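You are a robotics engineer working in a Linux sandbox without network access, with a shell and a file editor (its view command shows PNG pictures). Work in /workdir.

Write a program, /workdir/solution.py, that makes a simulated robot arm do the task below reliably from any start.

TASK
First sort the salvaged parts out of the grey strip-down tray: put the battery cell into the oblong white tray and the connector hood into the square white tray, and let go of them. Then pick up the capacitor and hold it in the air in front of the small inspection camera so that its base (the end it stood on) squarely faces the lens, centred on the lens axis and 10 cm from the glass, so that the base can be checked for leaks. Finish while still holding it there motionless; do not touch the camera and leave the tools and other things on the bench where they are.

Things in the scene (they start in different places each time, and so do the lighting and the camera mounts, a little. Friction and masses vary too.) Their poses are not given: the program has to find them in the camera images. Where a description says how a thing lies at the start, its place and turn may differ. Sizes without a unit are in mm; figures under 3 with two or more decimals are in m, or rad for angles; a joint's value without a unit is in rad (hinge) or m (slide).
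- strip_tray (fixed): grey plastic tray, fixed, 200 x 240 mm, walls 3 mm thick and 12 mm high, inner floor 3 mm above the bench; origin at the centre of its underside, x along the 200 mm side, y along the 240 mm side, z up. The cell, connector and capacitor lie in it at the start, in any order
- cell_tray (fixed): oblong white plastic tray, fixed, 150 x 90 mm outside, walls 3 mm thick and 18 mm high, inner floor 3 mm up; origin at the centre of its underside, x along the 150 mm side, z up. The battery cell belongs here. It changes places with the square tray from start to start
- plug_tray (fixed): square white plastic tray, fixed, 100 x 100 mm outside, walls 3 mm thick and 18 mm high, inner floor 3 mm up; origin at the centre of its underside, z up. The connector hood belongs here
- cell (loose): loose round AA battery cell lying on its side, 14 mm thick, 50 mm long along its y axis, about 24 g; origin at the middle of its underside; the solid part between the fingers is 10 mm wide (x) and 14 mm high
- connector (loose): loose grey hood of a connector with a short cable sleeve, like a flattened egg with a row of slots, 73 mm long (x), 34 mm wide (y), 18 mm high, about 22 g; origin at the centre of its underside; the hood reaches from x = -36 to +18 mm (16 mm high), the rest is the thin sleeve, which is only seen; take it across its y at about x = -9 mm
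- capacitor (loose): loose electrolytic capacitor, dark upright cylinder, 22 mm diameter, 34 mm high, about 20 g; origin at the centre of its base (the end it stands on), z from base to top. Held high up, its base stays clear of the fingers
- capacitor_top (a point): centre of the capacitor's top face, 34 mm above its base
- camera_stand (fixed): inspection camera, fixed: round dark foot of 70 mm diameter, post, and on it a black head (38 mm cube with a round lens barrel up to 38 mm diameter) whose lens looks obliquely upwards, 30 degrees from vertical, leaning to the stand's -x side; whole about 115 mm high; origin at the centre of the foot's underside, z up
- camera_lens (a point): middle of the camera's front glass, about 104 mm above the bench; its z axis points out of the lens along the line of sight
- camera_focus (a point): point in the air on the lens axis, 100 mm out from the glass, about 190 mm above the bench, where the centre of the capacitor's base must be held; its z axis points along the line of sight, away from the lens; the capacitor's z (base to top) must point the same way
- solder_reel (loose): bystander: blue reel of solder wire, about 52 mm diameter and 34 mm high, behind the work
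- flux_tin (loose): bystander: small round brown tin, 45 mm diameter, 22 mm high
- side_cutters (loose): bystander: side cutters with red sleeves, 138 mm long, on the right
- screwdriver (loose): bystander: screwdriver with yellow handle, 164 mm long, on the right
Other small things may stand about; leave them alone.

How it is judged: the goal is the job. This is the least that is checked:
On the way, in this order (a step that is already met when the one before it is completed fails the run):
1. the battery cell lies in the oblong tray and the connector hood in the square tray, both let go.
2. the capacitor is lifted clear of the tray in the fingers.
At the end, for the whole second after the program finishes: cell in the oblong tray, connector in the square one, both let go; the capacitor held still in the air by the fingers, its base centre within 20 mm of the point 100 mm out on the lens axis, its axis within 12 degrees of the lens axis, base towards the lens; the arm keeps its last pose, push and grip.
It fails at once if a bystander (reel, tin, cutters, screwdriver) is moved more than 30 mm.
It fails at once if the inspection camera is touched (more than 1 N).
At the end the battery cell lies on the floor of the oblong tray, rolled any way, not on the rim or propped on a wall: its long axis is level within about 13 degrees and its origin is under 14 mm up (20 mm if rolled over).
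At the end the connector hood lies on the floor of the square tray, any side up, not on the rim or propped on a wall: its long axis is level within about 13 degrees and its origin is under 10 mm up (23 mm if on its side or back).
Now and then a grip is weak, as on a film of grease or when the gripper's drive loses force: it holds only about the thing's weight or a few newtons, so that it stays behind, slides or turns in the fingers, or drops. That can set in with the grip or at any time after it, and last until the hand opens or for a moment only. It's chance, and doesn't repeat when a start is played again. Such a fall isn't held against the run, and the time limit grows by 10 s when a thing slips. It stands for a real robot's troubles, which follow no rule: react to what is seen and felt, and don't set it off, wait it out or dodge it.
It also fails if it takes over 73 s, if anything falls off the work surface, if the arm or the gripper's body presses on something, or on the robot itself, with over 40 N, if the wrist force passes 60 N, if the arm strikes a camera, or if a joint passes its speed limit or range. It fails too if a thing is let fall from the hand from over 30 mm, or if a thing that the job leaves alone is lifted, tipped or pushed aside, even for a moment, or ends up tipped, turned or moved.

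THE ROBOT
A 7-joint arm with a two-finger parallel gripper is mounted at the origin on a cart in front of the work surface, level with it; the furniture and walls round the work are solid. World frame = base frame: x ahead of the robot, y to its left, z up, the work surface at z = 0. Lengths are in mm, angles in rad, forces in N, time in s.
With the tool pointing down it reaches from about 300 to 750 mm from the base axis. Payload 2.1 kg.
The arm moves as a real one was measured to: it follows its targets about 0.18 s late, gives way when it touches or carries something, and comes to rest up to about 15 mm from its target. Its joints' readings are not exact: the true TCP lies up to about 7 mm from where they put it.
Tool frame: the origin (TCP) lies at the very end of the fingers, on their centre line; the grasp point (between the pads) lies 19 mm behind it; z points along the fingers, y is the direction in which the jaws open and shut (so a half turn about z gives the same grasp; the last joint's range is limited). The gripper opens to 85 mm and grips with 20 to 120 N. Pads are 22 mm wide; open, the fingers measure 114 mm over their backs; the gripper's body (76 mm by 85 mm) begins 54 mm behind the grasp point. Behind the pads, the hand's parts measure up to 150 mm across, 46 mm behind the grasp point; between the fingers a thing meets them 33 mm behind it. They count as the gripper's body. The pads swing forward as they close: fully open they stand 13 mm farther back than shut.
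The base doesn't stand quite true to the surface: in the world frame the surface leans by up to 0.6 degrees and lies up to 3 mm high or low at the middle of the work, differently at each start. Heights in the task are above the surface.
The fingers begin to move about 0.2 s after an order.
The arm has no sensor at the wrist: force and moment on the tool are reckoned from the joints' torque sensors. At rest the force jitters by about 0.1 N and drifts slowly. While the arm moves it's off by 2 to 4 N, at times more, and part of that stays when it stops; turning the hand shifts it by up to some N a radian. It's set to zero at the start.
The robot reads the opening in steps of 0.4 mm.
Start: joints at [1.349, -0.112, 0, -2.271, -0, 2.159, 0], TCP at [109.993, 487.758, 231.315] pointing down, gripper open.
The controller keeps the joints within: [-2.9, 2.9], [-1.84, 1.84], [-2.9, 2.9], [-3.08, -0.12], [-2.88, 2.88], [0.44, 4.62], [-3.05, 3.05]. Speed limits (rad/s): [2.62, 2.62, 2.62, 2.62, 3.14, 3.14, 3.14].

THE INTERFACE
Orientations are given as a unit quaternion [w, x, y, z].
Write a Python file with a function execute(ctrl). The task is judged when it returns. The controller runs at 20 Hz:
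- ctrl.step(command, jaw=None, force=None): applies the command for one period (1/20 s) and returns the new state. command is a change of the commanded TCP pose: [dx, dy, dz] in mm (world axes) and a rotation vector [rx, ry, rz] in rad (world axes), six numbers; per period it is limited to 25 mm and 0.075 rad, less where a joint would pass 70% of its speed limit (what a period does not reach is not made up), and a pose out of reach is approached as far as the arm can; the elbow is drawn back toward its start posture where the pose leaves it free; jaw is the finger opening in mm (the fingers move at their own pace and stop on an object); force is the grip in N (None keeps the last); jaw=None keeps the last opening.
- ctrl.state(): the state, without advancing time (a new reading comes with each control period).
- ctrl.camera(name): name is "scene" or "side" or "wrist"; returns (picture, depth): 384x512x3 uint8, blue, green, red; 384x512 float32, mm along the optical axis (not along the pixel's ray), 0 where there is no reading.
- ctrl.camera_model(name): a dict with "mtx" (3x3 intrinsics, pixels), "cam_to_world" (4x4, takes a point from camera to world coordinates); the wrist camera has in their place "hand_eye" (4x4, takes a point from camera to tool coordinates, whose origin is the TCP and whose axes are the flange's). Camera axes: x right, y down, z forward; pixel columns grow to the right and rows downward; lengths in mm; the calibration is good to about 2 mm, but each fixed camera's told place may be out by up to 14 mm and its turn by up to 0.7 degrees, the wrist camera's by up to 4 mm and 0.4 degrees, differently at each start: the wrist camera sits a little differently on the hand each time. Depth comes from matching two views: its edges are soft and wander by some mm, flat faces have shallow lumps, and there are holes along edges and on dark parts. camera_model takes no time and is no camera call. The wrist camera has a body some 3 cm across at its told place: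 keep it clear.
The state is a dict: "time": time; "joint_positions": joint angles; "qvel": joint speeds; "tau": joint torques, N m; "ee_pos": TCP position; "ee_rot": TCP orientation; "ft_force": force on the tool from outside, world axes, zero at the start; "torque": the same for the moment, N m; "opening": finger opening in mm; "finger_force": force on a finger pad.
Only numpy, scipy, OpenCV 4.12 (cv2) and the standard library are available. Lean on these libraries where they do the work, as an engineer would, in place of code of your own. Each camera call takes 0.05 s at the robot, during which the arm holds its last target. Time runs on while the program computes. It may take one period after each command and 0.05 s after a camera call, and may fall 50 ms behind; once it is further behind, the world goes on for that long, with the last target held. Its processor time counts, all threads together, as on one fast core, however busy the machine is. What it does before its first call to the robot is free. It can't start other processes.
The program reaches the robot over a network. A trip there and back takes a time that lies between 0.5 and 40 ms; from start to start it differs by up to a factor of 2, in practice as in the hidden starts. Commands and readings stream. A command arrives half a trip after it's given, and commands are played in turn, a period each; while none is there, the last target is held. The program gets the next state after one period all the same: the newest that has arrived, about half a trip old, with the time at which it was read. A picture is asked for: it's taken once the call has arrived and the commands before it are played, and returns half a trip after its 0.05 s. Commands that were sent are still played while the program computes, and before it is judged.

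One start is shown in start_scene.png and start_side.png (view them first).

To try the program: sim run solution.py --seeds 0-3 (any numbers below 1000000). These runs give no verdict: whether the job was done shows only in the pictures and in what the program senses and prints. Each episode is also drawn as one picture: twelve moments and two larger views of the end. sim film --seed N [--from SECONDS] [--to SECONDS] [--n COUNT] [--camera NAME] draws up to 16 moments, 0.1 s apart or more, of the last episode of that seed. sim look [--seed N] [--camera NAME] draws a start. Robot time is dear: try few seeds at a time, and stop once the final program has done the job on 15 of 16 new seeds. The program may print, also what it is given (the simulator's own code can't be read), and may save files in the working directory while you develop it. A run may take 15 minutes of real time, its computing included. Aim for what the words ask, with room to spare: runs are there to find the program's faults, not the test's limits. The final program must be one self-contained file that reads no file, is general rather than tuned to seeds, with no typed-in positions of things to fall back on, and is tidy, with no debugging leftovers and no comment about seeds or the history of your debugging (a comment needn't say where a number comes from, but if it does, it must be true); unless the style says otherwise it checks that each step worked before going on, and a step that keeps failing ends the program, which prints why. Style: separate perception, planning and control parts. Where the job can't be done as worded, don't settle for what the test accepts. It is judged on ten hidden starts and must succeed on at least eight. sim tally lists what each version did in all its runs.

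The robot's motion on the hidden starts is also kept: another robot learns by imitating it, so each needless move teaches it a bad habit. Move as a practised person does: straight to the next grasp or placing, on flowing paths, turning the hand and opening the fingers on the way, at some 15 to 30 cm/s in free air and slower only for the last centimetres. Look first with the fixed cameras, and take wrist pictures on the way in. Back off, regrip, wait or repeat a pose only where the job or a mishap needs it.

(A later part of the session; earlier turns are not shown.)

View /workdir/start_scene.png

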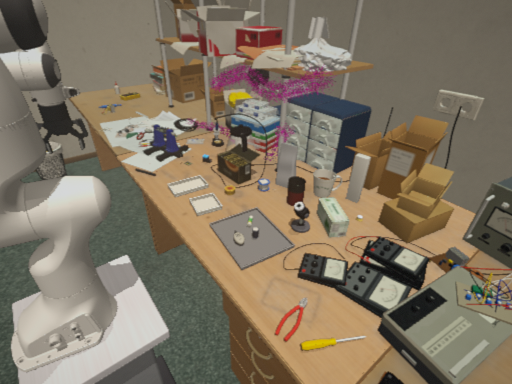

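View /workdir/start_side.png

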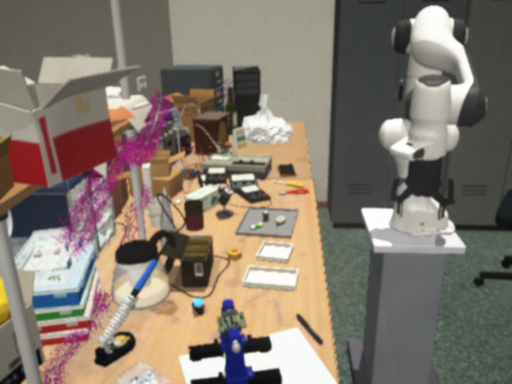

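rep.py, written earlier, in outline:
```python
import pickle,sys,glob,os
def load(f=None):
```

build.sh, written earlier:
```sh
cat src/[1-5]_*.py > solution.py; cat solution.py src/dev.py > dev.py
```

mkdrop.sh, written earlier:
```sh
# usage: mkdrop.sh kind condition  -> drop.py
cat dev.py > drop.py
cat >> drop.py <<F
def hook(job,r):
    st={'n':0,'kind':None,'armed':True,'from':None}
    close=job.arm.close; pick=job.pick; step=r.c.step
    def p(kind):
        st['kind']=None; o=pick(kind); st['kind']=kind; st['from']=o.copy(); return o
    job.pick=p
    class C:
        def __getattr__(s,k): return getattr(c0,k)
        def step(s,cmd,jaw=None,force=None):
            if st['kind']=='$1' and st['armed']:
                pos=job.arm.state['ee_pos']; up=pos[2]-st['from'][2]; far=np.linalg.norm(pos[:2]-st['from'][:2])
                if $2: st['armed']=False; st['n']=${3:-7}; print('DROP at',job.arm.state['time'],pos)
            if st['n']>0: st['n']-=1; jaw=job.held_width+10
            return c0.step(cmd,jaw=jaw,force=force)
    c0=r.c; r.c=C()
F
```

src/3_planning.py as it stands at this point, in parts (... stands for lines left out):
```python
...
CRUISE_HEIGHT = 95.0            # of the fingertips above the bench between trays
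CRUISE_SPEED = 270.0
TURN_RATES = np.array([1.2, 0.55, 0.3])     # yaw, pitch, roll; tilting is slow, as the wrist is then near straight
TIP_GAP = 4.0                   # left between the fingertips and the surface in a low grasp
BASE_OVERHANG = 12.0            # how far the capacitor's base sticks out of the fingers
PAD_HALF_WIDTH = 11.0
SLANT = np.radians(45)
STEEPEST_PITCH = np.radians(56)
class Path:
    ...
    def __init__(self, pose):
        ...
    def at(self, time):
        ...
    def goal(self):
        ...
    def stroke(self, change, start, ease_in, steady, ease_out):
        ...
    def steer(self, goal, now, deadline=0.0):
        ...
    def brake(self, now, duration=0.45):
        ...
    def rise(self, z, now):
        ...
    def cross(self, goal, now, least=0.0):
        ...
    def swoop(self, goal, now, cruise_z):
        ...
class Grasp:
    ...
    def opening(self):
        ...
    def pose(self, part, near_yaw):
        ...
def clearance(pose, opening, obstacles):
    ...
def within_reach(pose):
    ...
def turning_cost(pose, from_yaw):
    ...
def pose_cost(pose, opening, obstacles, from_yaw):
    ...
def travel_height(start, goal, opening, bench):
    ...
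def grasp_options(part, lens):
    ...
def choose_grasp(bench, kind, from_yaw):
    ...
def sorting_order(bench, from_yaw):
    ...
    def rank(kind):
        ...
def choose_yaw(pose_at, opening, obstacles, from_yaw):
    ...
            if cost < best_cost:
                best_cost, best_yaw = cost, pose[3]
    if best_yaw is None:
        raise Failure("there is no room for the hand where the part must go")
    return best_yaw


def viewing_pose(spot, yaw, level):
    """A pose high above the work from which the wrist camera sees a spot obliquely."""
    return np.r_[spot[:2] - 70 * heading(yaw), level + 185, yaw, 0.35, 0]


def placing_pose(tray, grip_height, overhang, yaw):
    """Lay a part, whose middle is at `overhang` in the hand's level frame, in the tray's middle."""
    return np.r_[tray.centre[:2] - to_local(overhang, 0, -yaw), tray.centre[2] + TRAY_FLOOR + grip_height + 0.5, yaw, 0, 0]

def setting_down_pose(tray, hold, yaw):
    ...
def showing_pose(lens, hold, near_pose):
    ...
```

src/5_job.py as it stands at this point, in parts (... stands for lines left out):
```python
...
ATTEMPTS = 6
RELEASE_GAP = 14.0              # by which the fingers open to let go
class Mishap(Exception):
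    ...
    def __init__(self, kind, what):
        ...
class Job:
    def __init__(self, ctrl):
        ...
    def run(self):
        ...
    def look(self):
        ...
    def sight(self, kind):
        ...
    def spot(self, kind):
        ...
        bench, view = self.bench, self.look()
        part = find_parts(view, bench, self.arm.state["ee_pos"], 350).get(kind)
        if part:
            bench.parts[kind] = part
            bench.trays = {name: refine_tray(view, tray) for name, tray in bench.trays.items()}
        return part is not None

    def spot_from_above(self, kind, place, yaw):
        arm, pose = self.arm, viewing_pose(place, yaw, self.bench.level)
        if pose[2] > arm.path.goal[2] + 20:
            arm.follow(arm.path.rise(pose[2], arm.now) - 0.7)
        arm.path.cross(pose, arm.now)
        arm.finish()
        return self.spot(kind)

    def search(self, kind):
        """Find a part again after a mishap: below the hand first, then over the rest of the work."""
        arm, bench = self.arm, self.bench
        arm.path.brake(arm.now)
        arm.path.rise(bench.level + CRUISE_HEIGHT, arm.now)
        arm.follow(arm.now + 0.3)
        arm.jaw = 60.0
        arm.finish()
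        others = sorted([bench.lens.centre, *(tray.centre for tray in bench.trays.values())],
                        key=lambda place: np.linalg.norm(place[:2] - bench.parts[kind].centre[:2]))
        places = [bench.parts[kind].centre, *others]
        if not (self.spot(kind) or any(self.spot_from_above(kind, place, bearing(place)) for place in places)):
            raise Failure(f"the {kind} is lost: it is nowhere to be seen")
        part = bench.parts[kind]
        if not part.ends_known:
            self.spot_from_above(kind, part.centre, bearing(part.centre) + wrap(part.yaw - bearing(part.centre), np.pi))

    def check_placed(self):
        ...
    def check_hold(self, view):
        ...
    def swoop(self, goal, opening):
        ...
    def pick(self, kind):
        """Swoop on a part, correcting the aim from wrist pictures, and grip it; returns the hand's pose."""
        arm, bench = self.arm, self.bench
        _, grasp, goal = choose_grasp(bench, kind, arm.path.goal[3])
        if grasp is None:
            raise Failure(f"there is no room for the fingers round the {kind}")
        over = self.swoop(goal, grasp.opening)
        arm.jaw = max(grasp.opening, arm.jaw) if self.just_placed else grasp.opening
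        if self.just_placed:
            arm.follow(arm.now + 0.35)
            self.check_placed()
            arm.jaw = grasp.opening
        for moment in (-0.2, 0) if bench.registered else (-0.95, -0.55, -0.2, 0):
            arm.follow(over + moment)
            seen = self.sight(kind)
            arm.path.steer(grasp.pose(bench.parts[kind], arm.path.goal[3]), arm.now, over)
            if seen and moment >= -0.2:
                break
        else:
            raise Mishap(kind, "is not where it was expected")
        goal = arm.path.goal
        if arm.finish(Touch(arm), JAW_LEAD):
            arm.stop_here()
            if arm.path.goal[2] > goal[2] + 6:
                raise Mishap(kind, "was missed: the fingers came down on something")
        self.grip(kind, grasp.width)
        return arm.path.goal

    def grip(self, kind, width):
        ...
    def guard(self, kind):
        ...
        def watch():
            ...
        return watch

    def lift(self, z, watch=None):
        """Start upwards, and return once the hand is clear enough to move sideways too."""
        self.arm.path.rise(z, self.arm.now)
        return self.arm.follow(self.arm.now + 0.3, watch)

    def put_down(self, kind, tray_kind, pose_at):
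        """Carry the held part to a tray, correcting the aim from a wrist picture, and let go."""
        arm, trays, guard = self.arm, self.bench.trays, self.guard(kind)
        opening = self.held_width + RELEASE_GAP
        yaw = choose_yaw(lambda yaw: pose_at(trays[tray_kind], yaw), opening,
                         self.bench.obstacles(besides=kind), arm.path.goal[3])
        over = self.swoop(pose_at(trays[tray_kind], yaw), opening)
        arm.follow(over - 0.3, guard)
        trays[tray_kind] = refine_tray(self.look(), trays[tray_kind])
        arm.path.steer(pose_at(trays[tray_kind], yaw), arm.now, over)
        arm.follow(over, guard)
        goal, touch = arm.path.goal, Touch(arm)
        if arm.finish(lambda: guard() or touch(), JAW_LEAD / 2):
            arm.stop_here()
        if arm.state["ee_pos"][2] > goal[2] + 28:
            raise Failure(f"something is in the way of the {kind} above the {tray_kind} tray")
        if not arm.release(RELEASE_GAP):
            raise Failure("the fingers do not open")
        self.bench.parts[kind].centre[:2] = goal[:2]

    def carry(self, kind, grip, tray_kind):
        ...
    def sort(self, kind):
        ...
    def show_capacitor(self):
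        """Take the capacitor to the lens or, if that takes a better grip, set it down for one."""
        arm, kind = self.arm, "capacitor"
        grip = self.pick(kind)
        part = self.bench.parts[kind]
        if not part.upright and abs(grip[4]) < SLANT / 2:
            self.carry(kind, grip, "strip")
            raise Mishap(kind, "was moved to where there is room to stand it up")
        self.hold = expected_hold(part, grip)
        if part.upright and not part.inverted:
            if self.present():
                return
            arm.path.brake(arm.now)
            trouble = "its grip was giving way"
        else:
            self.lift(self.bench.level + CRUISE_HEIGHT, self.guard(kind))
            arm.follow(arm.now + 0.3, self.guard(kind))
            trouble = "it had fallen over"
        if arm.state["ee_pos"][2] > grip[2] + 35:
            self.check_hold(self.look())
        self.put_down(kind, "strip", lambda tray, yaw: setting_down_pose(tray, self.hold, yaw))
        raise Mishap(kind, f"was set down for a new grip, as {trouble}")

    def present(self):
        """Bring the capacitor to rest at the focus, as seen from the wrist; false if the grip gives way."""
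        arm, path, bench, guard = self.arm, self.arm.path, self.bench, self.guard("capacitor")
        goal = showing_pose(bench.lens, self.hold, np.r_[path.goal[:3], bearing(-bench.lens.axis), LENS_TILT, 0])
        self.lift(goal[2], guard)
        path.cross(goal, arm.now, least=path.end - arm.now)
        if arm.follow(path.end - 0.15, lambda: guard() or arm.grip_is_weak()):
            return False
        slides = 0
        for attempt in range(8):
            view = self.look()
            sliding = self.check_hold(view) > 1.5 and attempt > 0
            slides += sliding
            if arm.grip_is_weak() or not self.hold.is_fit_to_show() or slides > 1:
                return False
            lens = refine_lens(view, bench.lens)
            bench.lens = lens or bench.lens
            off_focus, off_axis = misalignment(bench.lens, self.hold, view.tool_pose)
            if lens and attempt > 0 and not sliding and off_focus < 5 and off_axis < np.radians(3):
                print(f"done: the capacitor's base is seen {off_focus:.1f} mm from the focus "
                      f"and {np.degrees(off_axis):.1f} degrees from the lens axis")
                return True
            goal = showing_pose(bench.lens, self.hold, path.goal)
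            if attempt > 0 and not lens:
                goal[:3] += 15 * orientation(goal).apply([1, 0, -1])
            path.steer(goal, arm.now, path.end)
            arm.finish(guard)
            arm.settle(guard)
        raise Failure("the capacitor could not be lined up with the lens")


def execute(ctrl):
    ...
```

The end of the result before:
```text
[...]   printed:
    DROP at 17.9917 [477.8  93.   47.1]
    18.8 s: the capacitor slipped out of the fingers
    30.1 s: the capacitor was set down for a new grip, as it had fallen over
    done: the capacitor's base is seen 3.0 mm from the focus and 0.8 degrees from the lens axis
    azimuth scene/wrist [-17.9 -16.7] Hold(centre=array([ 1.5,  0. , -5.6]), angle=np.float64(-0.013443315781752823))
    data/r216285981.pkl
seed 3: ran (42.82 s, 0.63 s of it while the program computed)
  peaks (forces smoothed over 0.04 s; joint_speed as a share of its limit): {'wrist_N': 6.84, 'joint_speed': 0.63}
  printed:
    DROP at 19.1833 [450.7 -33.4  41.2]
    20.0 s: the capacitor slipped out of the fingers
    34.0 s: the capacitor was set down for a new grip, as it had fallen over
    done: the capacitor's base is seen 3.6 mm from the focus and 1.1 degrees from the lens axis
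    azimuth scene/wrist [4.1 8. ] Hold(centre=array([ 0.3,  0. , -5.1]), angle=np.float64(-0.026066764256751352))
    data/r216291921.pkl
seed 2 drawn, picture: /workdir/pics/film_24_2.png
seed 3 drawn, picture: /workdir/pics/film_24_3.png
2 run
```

```bash
cd /workdir; python3 rep.py data/r216291921.pkl 20 42 4
```

View /workdir/v.png

View /workdir/pics/film_24_3.png

```text
20.00 v  14 [515.1 -22.3 172.9] e [-0.7  0.7  0.6] [-0.3  0.8 -0.9] trim [ 1.2 -1.9  4.1] F [-0.7 -1.1 -0.7] 4.6 0
20.20 v  48 [509.3 -25.4 168.3] e [ 1.6 -2.3 -1.5] [-0.7  1.  -0.5] trim [ 1.4 -2.2  4.5] F [-0.5 -2.3 -0.6] 0.0 0
20.40 v  43 [508.9 -30.5 161.5] e [-0.1 -2.8 -4.5] [-0.7  0.8 -0.2] trim [ 1.7 -3.2  3.1] F [ 0.8 -0.9 -0.8] 0.0 0
20.60 v  29 [510.5 -33.3 155.2] e [-3.6 -1.1 -0.9] [-0.5  0.3 -0.1] trim [ 0.9 -3.8  2.2] F [ 0.2 -2.  -1. ] 10.8 0
20.80 v   5 [509.1 -34.3 154. ] e [-2.2  0.2  1.6] [-0.3 -0.1 -0. ] trim [-0.1 -3.9  2.5] F [-0.2 -1.6 -0.9] 40.8 0
21.00 v   1 [508.7 -34.3 153.9] e [-1.7  0.3  1.8] [-0.2 -0.2 -0. ] trim [-0.7 -3.9  3.1] F [ 0.9 -1.4 -1. ] 60.1 0
21.20 v   1 [508.6 -34.2 153.8] e [-1.6  0.2  1.8] [-0.2 -0.2 -0. ] trim [-1.3 -3.9  3.7] F [ 0.8 -1.5 -0.7] 60.1 0
21.47 v   0 [508.5 -34.3 153.8] e [-1.4  0.3  1.9] [-0.2 -0.2 -0. ] trim [-1.7 -3.9  4.3] F [ 0.8 -1.8 -0.5] 60.1 0
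21.67 v  23 [507.5 -34.2 155.6] e [-0.9  0.3  1.8] [-0.2 -0.3 -0. ] trim [-2.1 -3.9  5. ] F [ 0.9 -1.4 -2.2] 60.1 0
21.87 v  59 [506.5 -33.9 165. ] e [ 0.6 -0.   0.3] [-0.2 -0.3 -0.1] trim [-2.1 -3.9  5.3] F [ 0.3 -1.9 -3.4] 60.1 0
22.07 v  50 [506.6 -33.8 176.4] e [ 0.2 -0.1 -1.5] [-0.2 -0.2 -0.1] trim [-2.  -3.9  5. ] F [-0.3 -2.  -3.8] 60.1 0
22.27 v  56 [502.3 -33.  184.2] e [-0.8  0.1 -1.9] [-0.2 -0.6 -0.1] trim [-2.1 -3.9  4.4] F [ 2.3 -1.5 -2.2] 60.1 0
22.47 v  63 [491.9 -30.8 188.1] e [-2.9  1.1 -1.9] [-0.1 -1.7 -0.1] trim [-2.6 -3.7  3.8] F [ 1.7 -3.2 -1.5] 60.1 0
22.67 v 111 [473.7 -26.2 188.8] e [-6.   1.7 -2. ] [-0.  -1.6 -0.2] trim [-4.2 -3.2  3.1] F [ 1.4 -2.   0.1] 60.1 0
22.87 v 106 [451.6 -21.  188.3] e [-1.   0.4 -1.7] [-0.  -1.1 -0.2] trim [-5.3 -2.9  2.5] F [ 0.9 -2.4 -1. ] 60.1 0
23.07 v  47 [437.5 -18.4 187.6] e [ 6.8 -0.9 -0.9] [ 0.  -0.4 -0.2] trim [-4.1 -3.   2.1] F [ 1.3 -1.2 -2. ] 60.1 0
23.27 v  22 [438.  -18.9 188.2] e [ 8.2 -0.6 -1.1] [ 0.1  0.2 -0.1] trim [-2.5 -3.3  1.9] F [ 0.4 -1.9 -1.1] 60.1 0
23.47 v  13 [439.7 -19.6 186.5] e [ 5.5  0.3 -0.4] [ 0.1  0.7 -0. ] trim [-0.9 -3.3  1.6] F [ 0.1 -1.7 -1.9] 60.1 0
23.67 v   7 [440.3 -19.5 185.6] e [5.2 0.3 1.3] [ 0.1  0.6 -0. ] trim [ 0.7 -3.3  1.9] F [-0.1 -1.4 -1. ] 60.1 0
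23.93 v  10 [442.7 -19.5 187.1] e [ 2.8  0.2 -0. ] [ 0.1  0.7 -0.1] trim [ 2.1 -3.3  2. ] F [-0.8 -1.7 -0.6] 60.1 0
24.13 v  13 [443.3 -20.3 187.3] e [ 1.7  0.3 -0.5] [ 0.1  0.8 -0.1] trim [ 2.7 -3.3  2. ] F [-0.3 -0.6 -1.6] 60.1 0
24.33 v  61 [438.9 -28.8 186.4] e [-1.5 -0.7  0.3] [ 0.2  0.3 -0.2] trim [ 2.7 -3.3  2. ] F [-0.  -0.2 -1.3] 60.1 0
24.60 v   9 [434.8 -33.9 187.7] e [-2.2 -1.8 -0.9] [ 0.2  0.2 -0.1] trim [ 1.9 -3.9  1.9] F [ 1.1 -1.6 -1. ] 60.1 0
24.80 v   6 [434.7 -34.9 187.6] e [-2.  -0.8 -0.9] [0.2 0.2 0. ] trim [ 1.2 -4.2  1.7] F [ 0.3 -1.3 -2.2] 60.1 0
25.00 v 104 [442.5 -43.  188.3] e [ 1.9 -0.7 -1. ] [0.3 0.2 1.4] trim [ 1.3 -4.4  1.5] F [-1.7 -0.2 -0.5] 60.1 0
25.20 v 215 [471.6 -61.  191. ] e [ 5.  -1.5 -3.6] [0.3 0.5 1.6] trim [ 2.7 -4.6  0.6] F [-2.4 -0.5 -0.5] 60.1 0
25.40 v 210 [508.6 -86.8 187.7] e [ 3.2  0.1 -2.6] [-0.1  1.1  1.7] trim [ 4.  -5.  -0.8] F [-0.4 -2.5 -0.1] 60.1 0
25.60 v 102 [ 532.3 -103.2  181.9] e [0.  5.3 3.8] [0.6 0.2 1.3] trim [ 4.6 -3.8 -0.2] F [-0.  -2.9 -2.1] 60.1 0
25.80 v  12 [ 538.6 -103.9  180.8] e [-5.2  5.2  6.2] [ 1.  -0.4  0.5] trim [ 3.4 -2.2  1.4] F [-0.1 -1.6 -0.8] 60.1 0
26.00 v  20 [ 537.7 -101.3  183.2] e [-4.3  2.6  4.5] [ 0.7 -0.6  0.2] trim [ 1.8 -0.9  3. ] F [-0.2 -1.7 -3.3] 60.1 0
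26.20 v  13 [ 537.3 -101.   186.4] e [-3.8  1.7  1.1] [ 0.6 -0.5  0. ] trim [ 0.3 -0.3  3.8] F [ 0.3 -1.6 -2.3] 60.1 0
26.47 v   6 [ 536.3 -101.2  186.5] e [-3.   2.1  0. ] [ 0.5 -0.4 -0.1] trim [-0.9  0.4  3.8] F [ 0.6 -1.  -1.2] 60.1 0
26.67 v  25 [536.3 -98.4 186. ] e [-2.   0.6  0.7] [ 0.2 -0.5 -0.2] trim [-1.7  0.8  3.9] F [ 1.1 -2.4 -1.1] 48.1 0
26.87 v  46 [540.7 -92.3 186. ] e [ 1.2 -3.8  0.1] [-0.9 -0.7 -0.5] trim [-1.8  0.1  4. ] F [-0.5 -2.9  0.2] 48.1 0
27.07 v  90 [552.4 -88.4 179.1] e [ 3.8 -4.2 -3.3] [-1.8  0.2 -0.5] trim [-0.7 -1.5  3.3] F [-0.8 -2.3  0.3] 48.1 0
27.27 v 153 [570.1 -83.9 160.2] e [ 5.9 -3.6 -3.2] [-1.6  0.3 -0.5] trim [ 0.9 -2.9  2.2] F [-2.  -3.2  1.4] 48.1 0
27.47 v 166 [588.8 -81.8 133.6] e [ 2.3 -1.  -2.4] [-0.  -0.2 -0. ] trim [ 2.  -3.6  1. ] F [-0.8 -1.  -0.2] 48.1 0
27.73 v 157 [601.2 -81.5  93.2] e [1.2 1.4 2.4] [ 0.5 -0.7 -0.3] trim [ 2.6 -3.6  1.2] F [ 0.1 -1.4 -0.5] 48.1 0
27.93 v 134 [603.5 -81.3  65.2] e [-0.4  2.8  0.8] [ 0.5 -0.7 -0.4] trim [ 2.7 -2.6  1.9] F [-0.1 -2.3  0.7] 48.1 0
28.13 v 103 [602.7 -77.   42. ] e [-1.6 -1.2 -1.1] [ 0.4 -0.6 -0.2] trim [ 2.4 -2.5  1.7] F [-0.1 -0.6  0.1] 48.1 0
28.33 v  83 [601.  -80.1  24.3] e [-2.6  0.7 -1.6] [ 0.1 -0.1  0.6] trim [ 1.5 -2.7  1.2] F [ 0.3 -1.2  0.3] 48.1 0
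28.53 v  38 [598.5 -80.3  13.5] e [-0.   2.6  1. ] [ 0.3 -0.4  0. ] trim [ 1.1 -1.8  1.2] F [ 0.3 -2.4 -0.1] 48.1 0
28.73 v   8 [597.9 -77.8  11.5] e [ 1.1 -0.1  1.8] [ 0.2 -0.4 -0.5] trim [ 1.3 -1.6  1.6] F [ 0.3 -2.3 -0.4] 29.6 0
28.93 v   1 [597.9 -77.9  11.8] e [ 1.  -0.4  1.5] [ 0.1 -0.2 -0.6] trim [ 1.4 -1.6  1.7] F [-1.  -1.6 -0.6] 20.4 39
29.13 v   2 [598.  -78.   11.9] e [ 0.9 -0.3  1.4] [-0.1 -0.1 -0.5] trim [ 1.6 -1.6  2.2] F [-1.6 -1.2 -1. ] 20.4 39
29.33 v  78 [598.7 -78.4  19.9] e [0.6 0.  4.9] [-0.2  0.2 -0.4] trim [ 1.8 -1.6  3.3] F [ 0.  -3.2 -2.9] 20.4 39
29.53 v 148 [600.3 -79.   45.5] e [-1.1  0.6  6.4] [ 0.3  1.2 -0.7] trim [ 1.7 -1.5  4.9] F [ 1.  -2.5 -2.4] 20.4 39
29.73 v 133 [601.  -78.9  74.6] e [-2.2  0.8  2.8] [ 0.4  1.4 -0.7] trim [ 1.1 -1.3  6.4] F [-0.  -1.6 -1.9] 20.4 39
29.93 v  68 [598.1 -78.6  92.7] e [-1.3  0.7 -0.9] [ 0.2  1.1 -0.6] trim [ 0.5 -1.2  6.4] F [ 0.9 -0.7 -2.1] 20.4 39
30.13 v  33 [592.1 -79.1  98.4] e [ 0.5  2.5 -1.8] [-0.1  0.5 -0.6] trim [ 0.5 -0.7  5.9] F [ 0.2 -1.9 -2. ] 20.4 39
30.33 v  44 [586.4 -75.   98.9] e [ 0.2  2.4 -2.1] [-0.4 -0.2 -0.6] trim [0.6 0.4 5.3] F [ 0.8 -2.4 -2.3] 20.4 39
30.53 v  46 [580.  -67.7  98.7] e [-0.6 -2.8 -2. ] [-0.3 -0.5 -0.6] trim [0.5 0.1 4.6] F [ 0.5 -3.8 -1.6] 20.4 39
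30.73 v  29 [574.  -67.2  98.3] e [-1.  -2.5 -1.6] [ 0.2 -0.3 -0.3] trim [ 0.3 -1.1  4. ] F [ 2.3 -1.2 -0.8] 20.4 39
30.93 v  41 [565.3 -65.   97.3] e [ 0.5 -1.4 -0.6] [ 0.5  0.1 -0. ] trim [ 0.2 -1.6  3.7] F [ 1.2 -0.9 -0.8] 20.4 39
31.13 v  43 [557.9 -61.8  99.4] e [ 1.2 -2.2 -2. ] [-0.1  0.3 -0. ] trim [ 0.5 -2.2  3.3] F [ 2.  -2.2 -1.1] 20.4 39
31.33 v  37 [550.6 -59.4  99.6] e [ 1.9 -2.3 -3.1] [-0.7  0.5 -0. ] trim [ 1.  -3.   2.3] F [ 1.2 -1.8 -1.3] 20.4 39
31.53 v  36 [544.  -57.3  97.3] e [ 1.9 -2.1 -1.1] [-0.9  0.4 -0. ] trim [ 1.7 -3.8  1.6] F [ 1.2 -1.3 -1.3] 20.4 39
31.73 v  33 [537.7 -55.2  95.6] e [ 1.4 -1.8  0.9] [-1.   0.2 -0. ] trim [ 2.2 -4.4  1.7] F [ 1.2 -2.  -1.6] 20.4 39
31.93 v  33 [531.4 -53.4  95.2] e [ 0.9 -1.3  1.6] [-0.9  0.   0. ] trim [ 2.5 -4.9  2.1] F [ 2.  -2.1 -2.7] 20.4 39
32.13 v  34 [524.8 -51.8  95.3] e [ 0.7 -0.5  1.5] [-0.8 -0.1  0.1] trim [ 2.7 -5.1  2.6] F [ 1.8 -2.9 -0.8] 20.4 39
32.33 v  35 [518.2 -50.   95.5] e [0.6 0.2 1.3] [-0.7 -0.2  0.2] trim [ 2.8 -5.1  3.1] F [ 1.  -3.2 -3.2] 20.4 39
32.53 v  35 [511.5 -47.8  95.4] e [0.5 0.5 1.3] [-0.6 -0.3  0.2] trim [ 2.9 -5.   3.5] F [ 0.4 -2.4 -2.1] 20.4 39
32.73 v  28 [506.6 -44.9  93.9] e [-0.   0.1  2.1] [-0.5 -0.4  0.3] trim [ 3. -5.  4.] F [-0.1 -1.1 -1.3] 20.4 39
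33.00 v  79 [506.4 -42.9  78.6] e [-3.4 -1.1  5.1] [-0.2 -0.3  0.2] trim [ 2.2 -5.2  5.5] F [-0.2 -0.5 -1. ] 20.4 39
33.20 v  90 [505.1 -44.7  61.3] e [-2.6  1.   1. ] [ 0.3 -1.   0.5] trim [ 1.  -5.3  6.5] F [-0.2 -1.4 -1.2] 20.4 39
33.40 v  93 [507.4 -44.8  42.7] e [-2.6  3.6 -3.3] [ 0.7 -1.2  0.4] trim [ 0.2 -4.3  5.8] F [ 0.2 -1.3 -1.1] 20.4 39
33.60 v  67 [507.5 -44.1  26.9] e [-2.5  3.9 -3. ] [ 0.9 -0.8  0.2] trim [-0.8 -2.8  4.6] F [-0.  -0.7 -2. ] 20.4 39
33.80 v  29 [506.8 -42.3  18.4] e [-2.3  2.2 -1.3] [ 0.9 -0.5  0. ] trim [-1.6 -1.7  3.9] F [ 1.2 -1.5 -1.2] 20.4 39
34.00 v   7 [505.7 -41.6  17.6] e [-1.1  1.3 -1.3] [ 1.  -0.4 -0.1] trim [-2.1 -1.2  3.6] F [ 0.  -1.1 -1.1] 23.9 0
34.20 v   7 [504.6 -41.4  16. ] e [0.2 0.9 0.1] [ 0.9 -0.4 -0.2] trim [-2.1 -1.   3.5] F [ 1.2 -1.3 -1. ] 34.3 0
34.40 v  47 [502.8 -41.5  20.2] e [1.4 1.1 0.2] [ 0.8 -0.3 -0.2] trim [-1.9 -0.7  3.5] F [-0.2 -1.4 -2.7] 34.3 0
34.60 v 112 [501.8 -40.   37.6] e [ 3.  -0.   1.6] [ 0.5  0.4 -0.1] trim [-1.  -0.5  3.7] F [ 0.4 -1.1 -4.2] 38.1 0
34.80 v 134 [501.7 -38.5  63.9] e [ 3.4 -1.7  2.5] [0.4 1.3 0.4] trim [ 0.2 -0.9  4.6] F [ 0.7 -0.3 -3. ] 60.1 0
35.00 v  89 [502.3 -38.8  85.5] e [ 2.8 -2.   0.5] [0.4 1.6 0.9] trim [ 1.3 -1.6  5. ] F [-0.5 -1.7 -2.3] 60.1 0
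35.20 v  35 [505.1 -40.3  96.1] e [ 0.6 -0.4 -0.9] [0.2 1.3 0.8] trim [ 1.8 -1.8  4.9] F [ 0.5 -1.1 -2. ] 60.1 0
35.47 v   3 [505.9 -40.4  97.9] e [-1.1 -0.1 -1.2] [0.  0.9 0.4] trim [ 1.6 -1.8  4.6] F [-0.5 -1.3 -1.8] 60.1 0
35.67 v   3 [505.3 -40.6  97.3] e [-0.5  0.1 -0.5] [0.  0.7 0.2] trim [ 1.4 -1.8  4.4] F [ 0.9 -1.9 -2.2] 50.4 0
35.87 v  16 [503.9 -40.5  96.9] e [ 0.4  0.3 -0.3] [ 0.8 -0.3 -0.6] trim [ 1.4 -1.8  4.3] F [ 0.8 -1.8 -2.7] 50.0 0
36.07 v  28 [505.8 -39.4  97. ] e [ 0.9 -1.3 -0.2] [ 1.1 -2.  -1.3] trim [ 1.9 -2.   4.3] F [-0.4 -2.3 -2.9] 50.0 0
36.27 v  32 [510.8 -43.5  97.7] e [-4.1  1.4 -0.5] [ 0.4 -2.  -1.6] trim [ 1.1 -2.   4.3] F [ 0.  -0.8 -2.7] 50.0 0
36.47 v   6 [511.9 -46.5  98.7] e [-5.6  5.3 -1.8] [-0.1 -1.4 -1.2] trim [-0.5 -0.7  3.8] F [ 0.1 -1.2 -3. ] 50.0 0
36.67 v  14 [511.1 -45.   98. ] e [-4.7  4.5 -1.5] [-0.1 -0.9 -0.8] trim [-2.1  0.9  3.3] F [ 1.4 -1.4 -2.1] 50.0 0
36.87 v  11 [509.9 -43.3  96.7] e [-3.   2.4 -0.2] [-0.  -0.5 -0.5] trim [-3.5  2.1  3.1] F [-0.1 -1.5 -2.1] 50.0 0
37.07 v   6 [508.6 -43.   96.1] e [-1.3  1.5  0.6] [ 0.1 -0.2 -0.3] trim [-4.1  2.6  3.1] F [ 0.4 -1.7 -1.5] 50.0 0
37.27 v  12 [507. -43.  96.] e [0.5 1.5 0.7] [ 0.1 -0.1 -0.1] trim [-4.2  3.1  3.3] F [ 1.6 -2.4 -0.7] 50.0 0
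37.47 v  49 [504.4 -41.3  91.2] e [3.6 0.2 0.4] [0.1 0.1 0. ] trim [-3.3  3.4  3.4] F [ 1.  -1.5  0.3] 50.0 0
37.73 v 101 [503.1 -38.9  68.4] e [ 5.7 -2.7 -2.3] [-0.3  0.6  0.3] trim [-1.7  2.6  3.1] F [-1.1 -2.   0.2] 50.0 0
37.93 v 120 [502.3 -39.2  45. ] e [ 5.  -2.7 -3.6] [-0.2  0.5  0.8] trim [-0.1  1.6  1.8] F [-0.  -1.5  0. ] 50.0 0
38.13 v  78 [500.9 -40.2  25.4] e [ 5.2 -1.9 -0.6] [-0.   0.2  1.1] trim [1.5 0.9 1.2] F [ 1.  -2.7 -0.5] 50.0 0
38.33 v  35 [505.2 -41.   16.6] e [ 1.6 -0.9 -0.1] [ 0.1 -0.   1.1] trim [2.6 0.5 1.2] F [ 0.2 -2.1 -1.5] 50.0 0
38.53 v   4 [506.1 -40.7  14.3] e [-0.5 -0.9  0.2] [-0.  -0.   1.2] trim [2.6 0.3 1.2] F [-0.3 -3.3 -0.2] 39.3 0
38.73 v   2 [506.4 -40.1  14.5] e [-0.6 -1.6 -0. ] [-0.2  0.   1.2] trim [2.6 0.3 1.2] F [ 0.5 -2.1 -2.2] 20.4 39
38.93 v   1 [506.4 -39.9  14.5] e [-0.7 -1.9  0. ] [-0.3  0.   1.2] trim [ 2.5 -0.3  1.2] F [-0.6 -2.3 -1.4] 20.4 39
39.13 v  74 [508.3 -39.9  22. ] e [-2.3 -1.9  2.3] [-0.4  0.4  1.2] trim [ 2.  -1.   1.5] F [ 0.8 -1.2 -3.1] 20.4 39
39.33 v 196 [507.3 -38.9  52.6] e [-1.1 -2.5  6.8] [-0.5  0.5  0.6] trim [ 1.4 -1.7  3.1] F [ 0.3 -1.3 -2.8] 20.4 39
39.53 v 239 [515.  -36.4  97.3] e [-0.5 -2.1  3.6] [-0.7  0.5  0. ] trim [ 1.3 -2.6  4.6] F [-0.8 -2.  -2.4] 20.4 39
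39.73 v 218 [531.3 -31.  140.7] e [-0.3 -0.6 -1.2] [-0.6  0.5 -0.5] trim [ 1.2 -2.9  4.7] F [ 0.1 -1.4 -2.7] 20.4 39
39.93 v 200 [552.1 -24.8 175.9] e [ 3.8  2.2 -1.4] [-0.  -0.5 -1.2] trim [ 2.2 -2.6  4.3] F [-1.3 -3.2 -1.9] 20.4 39
40.13 v 157 [578.2 -17.1 197.6] e [ 1.4  4.7 -1.9] [ 0.6 -0.4 -1.4] trim [ 3.1 -1.2  3.7] F [-0.7 -2.1 -2.5] 20.4 39
40.33 v 108 [599.8  -7.2 204.2] e [ 1.   4.2 -2.7] [ 0.4 -0.  -0.6] trim [3.3 0.4 2.8] F [-0.4 -4.5 -1.3] 20.4 39
40.53 v  64 [613.3   0.8 199.1] e [0.8 1.6 2.1] [ 0.  -0.2  0.3] trim [3.6 1.3 2.8] F [-2.  -3.3 -1. ] 20.4 39
40.79 v   5 [616.9   3.1 197.1] e [0.8 0.1 5.6] [ 0.  -0.5  0.4] trim [3.8 1.4 4.3] F [-2.2 -2.  -0.4] 20.4 39
40.99 v  23 [617.5   2.7 199.7] e [-0.1 -0.3  4. ] [-0.1 -0.3  0.8] trim [3.8 1.4 5.9] F [ 0.2 -3.4 -1.1] 20.4 39
41.19 v  27 [617.9  -0.3 204.9] e [-2.2 -0.8 -0.4] [-0.2  0.4  1.1] trim [3.4 1.2 6.4] F [ 1.  -1.2 -3.4] 20.4 39
41.39 v   1 [617.7  -1.2 205.6] e [-2.7 -0.1 -1.8] [0.  0.7 0.8] trim [3.1 1.2 6.2] F [ 1.2 -1.  -2.9] 20.4 39
```

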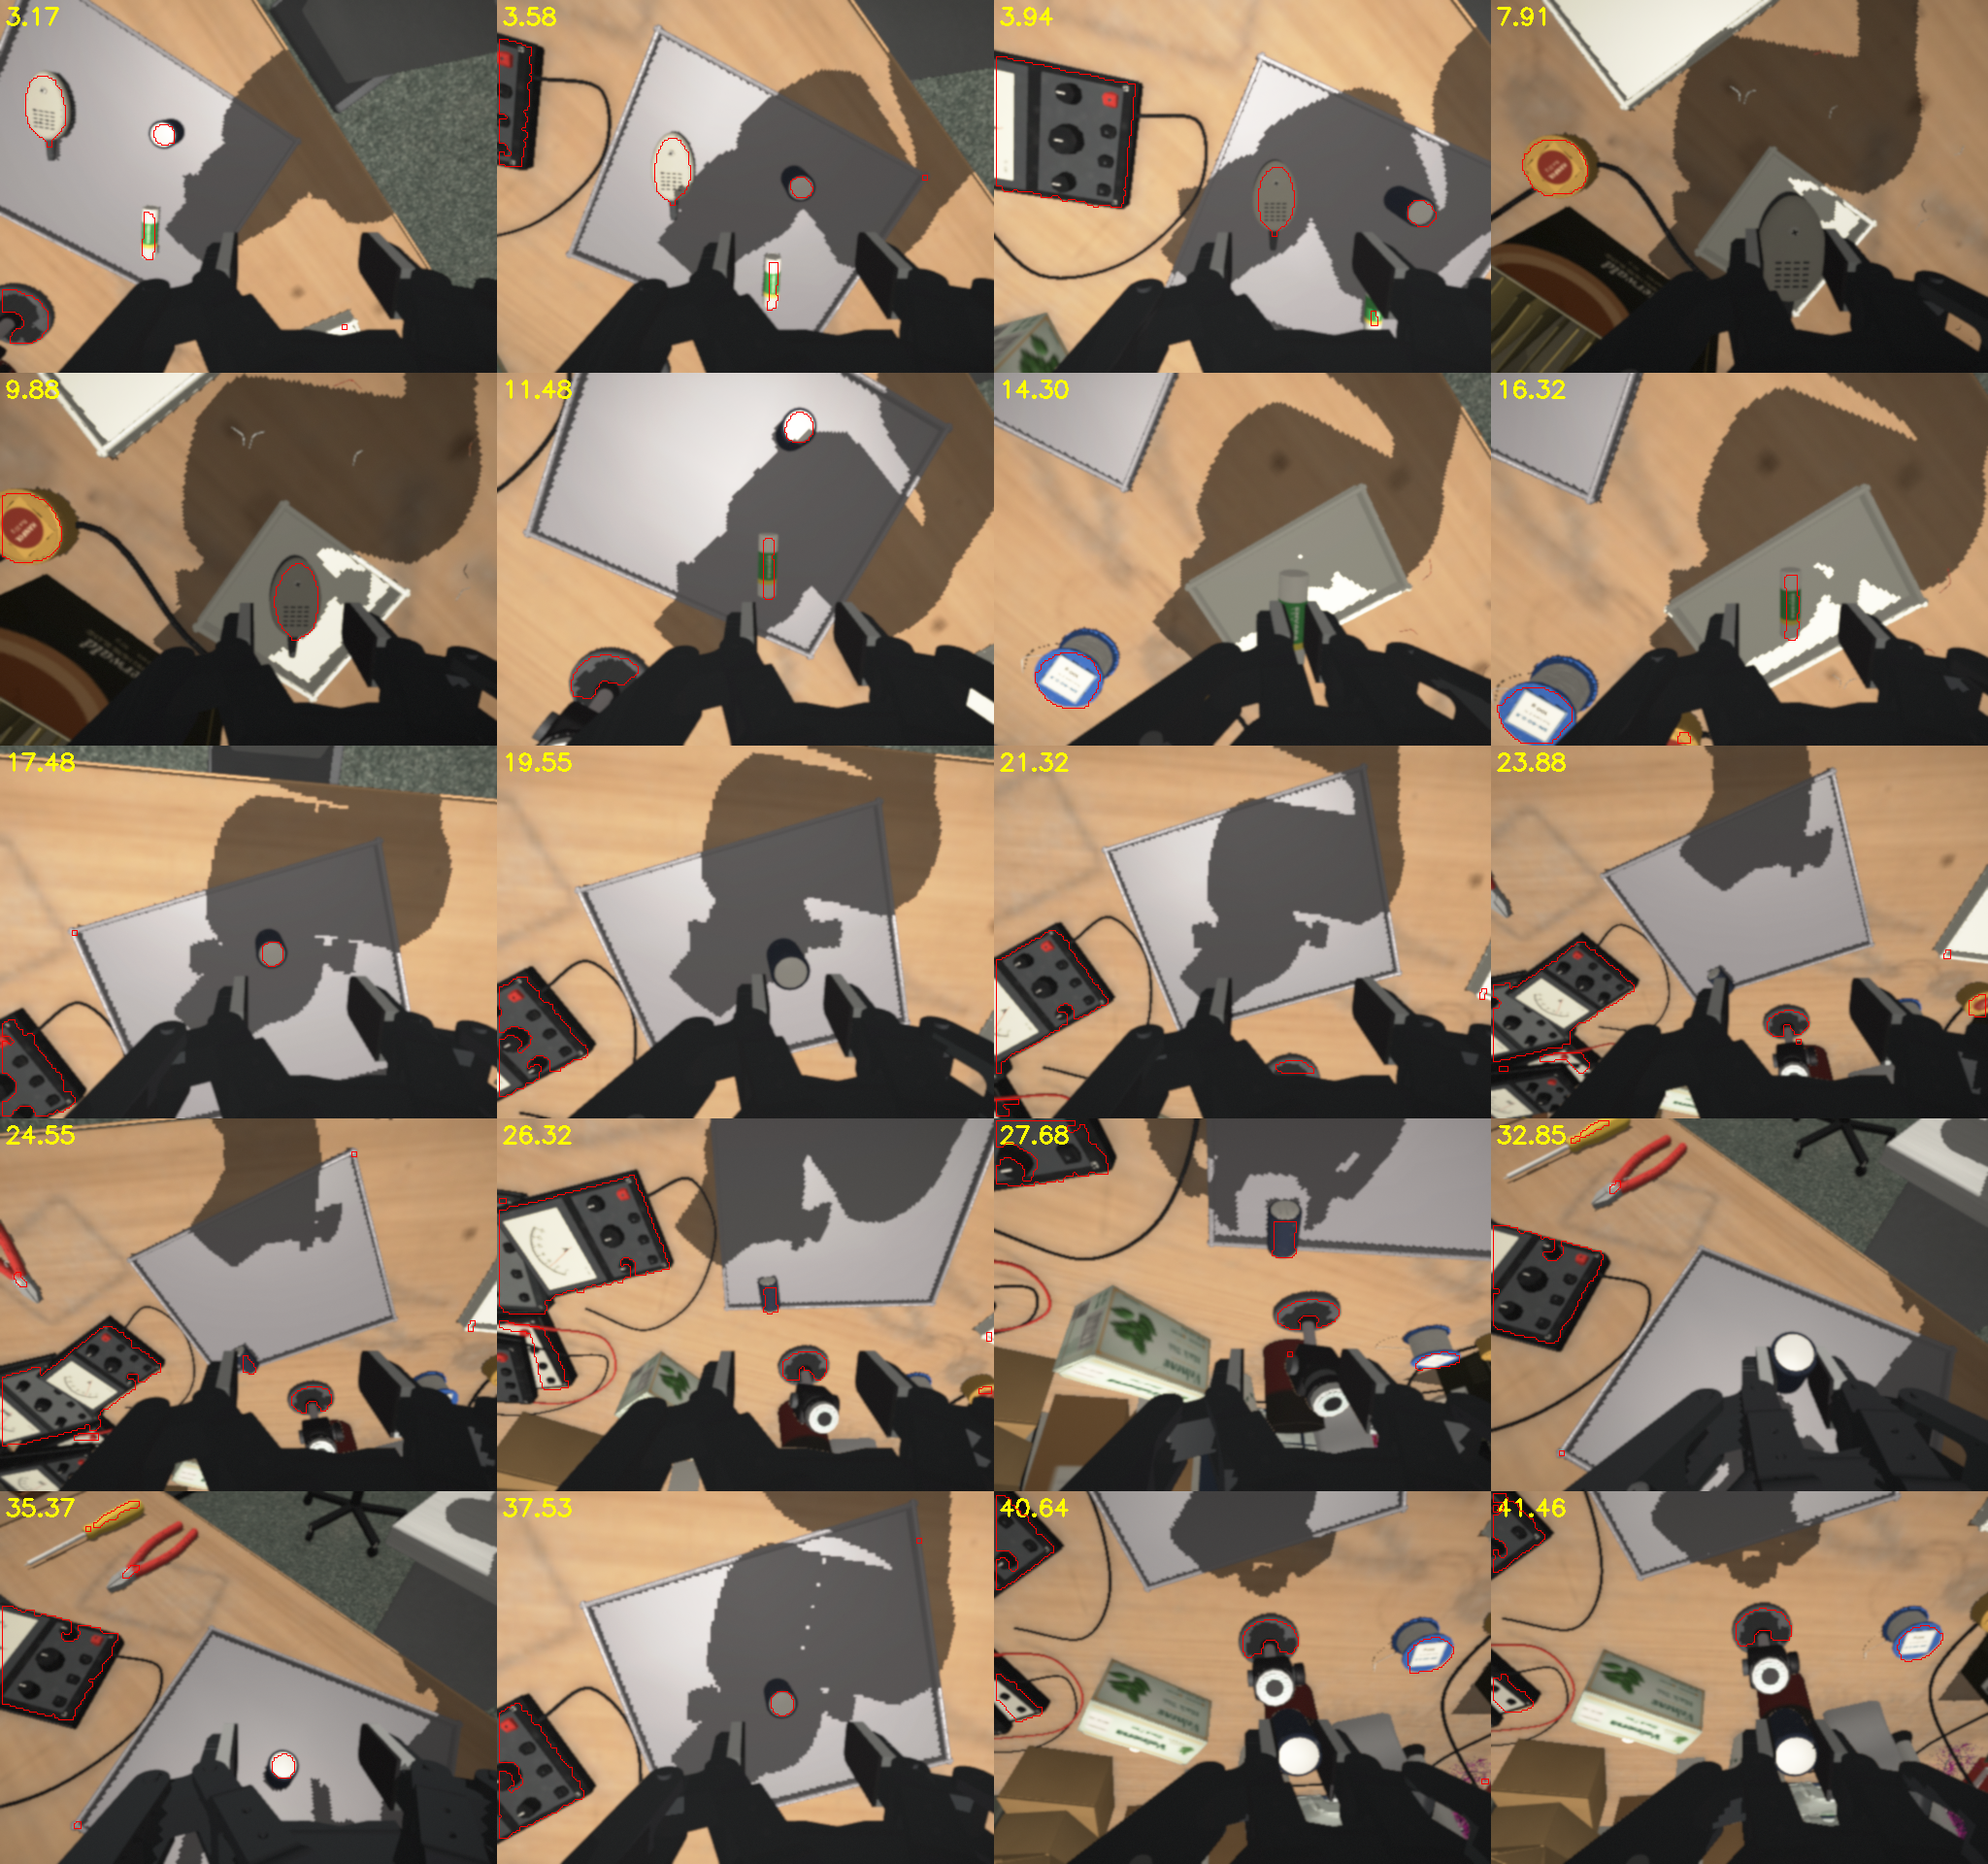

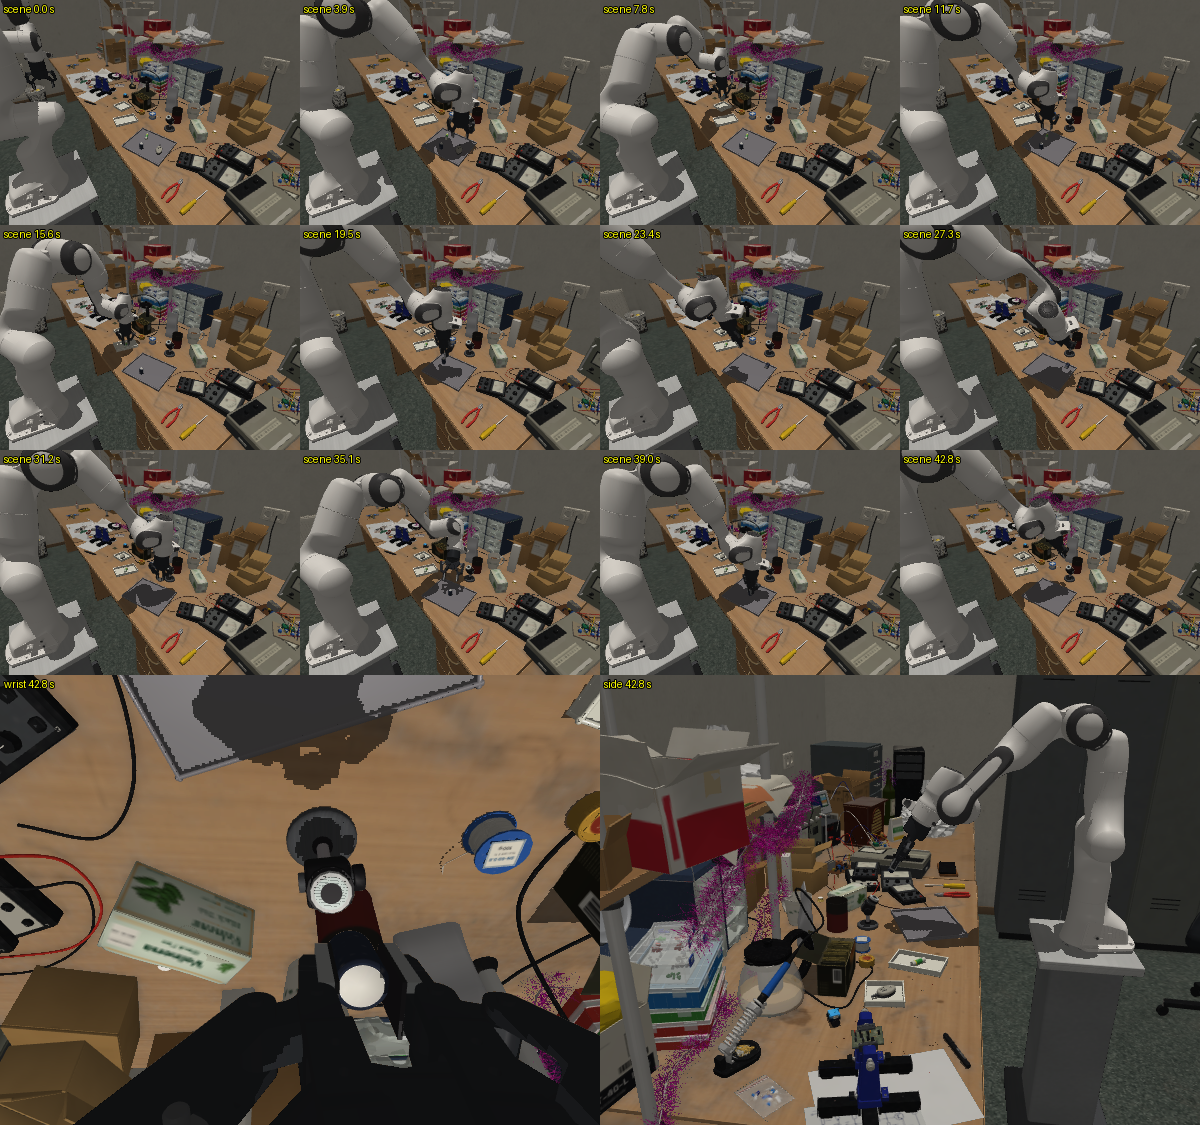

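```bash
cd /workdir; python3 - <<'E'
s=open('src/3_planning.py').read()
s=s.replace('''def viewing_pose(spot, yaw, level):
    """A pose high above the work from which the wrist camera sees a spot obliquely."""
    return np.r_[spot[:2] - 70 * heading(yaw), level + 185, yaw, 0.35, 0]
''','''def viewing_pose(place, level):
    """A pose high above the work from which the wrist camera sees the surroundings of a place."""
    return np.r_[place[:2], level + 185, bearing(place), 0.35, 0]


def end_viewing_pose(part, level):
    """A pose from which the wrist camera sees one end of a lying part."""
    pose = viewing_pose(part.centre, level)
    pose[3] += wrap(part.yaw - pose[3], np.pi)
    pose[:2] -= 70 * heading(pose[3])
    return pose
''')
open('src/3_planning.py','w').write(s)
s=open('src/5_job.py').read()
s=s.replace('''    def spot_from_above(self, kind, place, yaw):
        arm, pose = self.arm, viewing_pose(place, yaw, self.bench.level)
''','''    def spot_from(self, kind, pose):
        arm = self.arm
''')
s=s.replace('''        places = [bench.parts[kind].centre, *others]
        if not (self.spot(kind) or any(self.spot_from_above(kind, place, bearing(place)) for place in places)):''','''        poses = [viewing_pose(place, bench.level) for place in (bench.parts[kind].centre, *others)]
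        if not (self.spot(kind) or any(self.spot_from(kind, pose) for pose in poses)):''')
s=s.replace('''        part = bench.parts[kind]
        if not part.ends_known:
            self.spot_from_above(kind, part.centre, bearing(part.centre) + wrap(part.yaw - bearing(part.centre), np.pi))
''','''        if not bench.parts[kind].ends_known:
            self.spot_from(kind, end_viewing_pose(bench.parts[kind], bench.level))
''')
s=s.replace("def put_down(self, kind, tray_kind, pose_at):","def put_down(self, kind, tray_kind, pose_at, inspect=None):")
s=s.replace('''        trays[tray_kind] = refine_tray(self.look(), trays[tray_kind])
''','''        view = self.look()
        trays[tray_kind] = refine_tray(view, trays[tray_kind])
        if inspect:
            inspect(view)
''')
s=s.replace('''        arm.follow(over, guard)
        goal, touch = arm.path.goal, Touch(arm)
''','''        goal = arm.path.goal
        arm.follow(arm.path.end, lambda: guard() or arm.state["ee_pos"][2] < goal[2] + 25)
        touch = Touch(arm)
''')
s=s.replace('''        if arm.state["ee_pos"][2] > goal[2] + 28:
            raise Failure(f"something is in the way of the {kind} above the {tray_kind} tray")
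''','''        if arm.state["ee_pos"][2] > goal[2] + 25:
            raise Failure(f"something is in the way of the {kind} above the {tray_kind} tray")
''')
s=s.replace("setting_down_pose(tray, self.hold, yaw))","setting_down_pose(tray, self.hold, yaw), self.check_hold)")
open('src/5_job.py','w').write(s)
E
sh build.sh; python3 - <<'E'
from rep import *
import cProfile,pstats
D=load('data/r216291921.pkl');L=D['log'];t=np.array([l[0]['time'] for l in L]);d=np.diff(t);print(t[0],[(round(float(a),2),round(float(b),3)) for a,b in zip(t[1:],d) if b>.06])
im,dep=D['pics'][1][1]
cProfile.run("b=survey(SceneView(im,dep,D['scene_m']));sorting_order(b,1.3)",'/tmp/p');pstats.Stats('/tmp/p').sort_stats('cumtime').print_stats(16)
E
sh mkdrop.sh cell "far>90"; cp drop.py drop1.py; sh mkdrop.sh connector "far>60";  sim run drop1.py --seeds 6-7; sim run drop.py --seeds 8-9
```

```text
0.75 [(3.22, 0.117), (3.63, 0.117), (3.99, 0.108), (7.96, 0.117), (9.93, 0.117), (11.53, 0.108), (14.35, 0.117), (16.37, 0.117), (17.53, 0.117), (19.6, 0.117), (21.37, 0.117), (23.93, 0.117), (24.6, 0.117), (26.37, 0.117), (27.73, 0.117), (32.9, 0.117), (35.42, 0.117), (37.58, 0.117), (40.69, 0.108)]
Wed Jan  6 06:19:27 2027    /tmp/p

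         6941 function calls (6917 primitive calls) in 1.151 seconds

   Ordered by: cumulative time
   List reduced from 290 to 16 due to restriction <16>

   ncalls  tottime  percall  cumtime  percall filename:lineno(function)
        1    0.000    0.000    1.151    1.151 {built-in method builtins.exec}
        1    0.000    0.000    1.150    1.150 <string>:1(<module>)
        1    0.003    0.003    1.101    1.101 <string>:383(survey)
        1    0.023    0.023    1.001    1.001 <string>:307(survey_trays)
      121    0.861    0.007    0.861    0.007 {filter2D}
       67    0.003    0.000    0.134    0.002 <string>:84(outside)
       75    0.022    0.000    0.101    0.001 <string>:59(box_distance)
      481    0.080    0.000    0.080    0.000 {method 'reduce' of 'numpy.ufunc' objects}
      154    0.001    0.000    0.053    0.000 {method 'max' of 'numpy.ndarray' objects}
        1    0.009    0.009    0.049    0.049 <string>:334(survey_parts)
        1    0.004    0.004    0.040    0.040 <string>:281(__init__)
       71    0.027    0.000    0.029    0.000 <string>:53(to_local)
        1    0.005    0.005    0.023    0.023 <string>:358(survey_lens)
        1    0.002    0.002    0.020    0.020 <string>:247(__init__)


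seed 6: ran (26.95 s, 0.52 s of it while the program computed)
  peaks (forces smoothed over 0.04 s; joint_speed as a share of its limit): {'wrist_N': 6.63, 'joint_speed': 0.42}
  printed:
    DROP at 5.8583 [525.1 119.6 103.4]
    6.6 s: the cell slipped out of the fingers
    done: the capacitor's base is seen 3.3 mm from the focus and 1.7 degrees from the lens axis
    azimuth scene/wrist [-3.3 -1.3] Hold(centre=array([ 0.7,  0. , -5.2]), angle=np.float64(-8.988081823437858e-05))
    data/r216430597.pkl
seed 7: ran (21.77 s, 0.53 s of it while the program computed)
  peaks (forces smoothed over 0.04 s; joint_speed as a share of its limit): {'wrist_N': 6.52, 'joint_speed': 0.41}
  printed:
    DROP at 12.7667 [506.3 180.  102.9]
    13.5 s: the cell slipped out of the fingers
    done: the capacitor's base is seen 2.2 mm from the focus and 0.4 degrees from the lens axis
    azimuth scene/wrist [1.3 1.7] Hold(centre=array([-0.2,  0. , -4.4]), angle=np.float64(-0.02290045202453033))
    data/r216419326.pkl
seed 6 drawn, picture: /workdir/pics/film_26_6.png
seed 7 drawn, picture: /workdir/pics/film_26_7.png
2 run
seed 8: ran (23.16 s, 0.68 s of it while the program computed)
  peaks (forces smoothed over 0.04 s; joint_speed as a share of its limit): {'wrist_N': 5.33, 'joint_speed': 0.31}
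  printed:
    DROP at 13.6833 [547.8 153.7  97.1]
    14.5 s: the connector slipped out of the fingers
    done: the capacitor's base is seen 1.8 mm from the focus and 0.6 degrees from the lens axis
    azimuth scene/wrist [-10.1  -1.8] Hold(centre=array([ 0. ,  0. , -5.2]), angle=np.float64(-0.010979772530145059))
    data/r216498763.pkl
seed 9: ran (12.22 s, 0.51 s of it while the program computed)
  peaks (forces smoothed over 0.04 s; joint_speed as a share of its limit): {'wrist_N': 6.32, 'joint_speed': 0.4}
  printed:
    DROP at 5.925 [524.7   3.3  96.3]
    6.7 s: the connector slipped out of the fingers
    stopped: there is no room for the fingers round the connector
    data/r216482255.pkl
seed 8 drawn, picture: /workdir/pics/film_28_8.png
seed 9 drawn, picture: /workdir/pics/film_28_9.png
2 run
```

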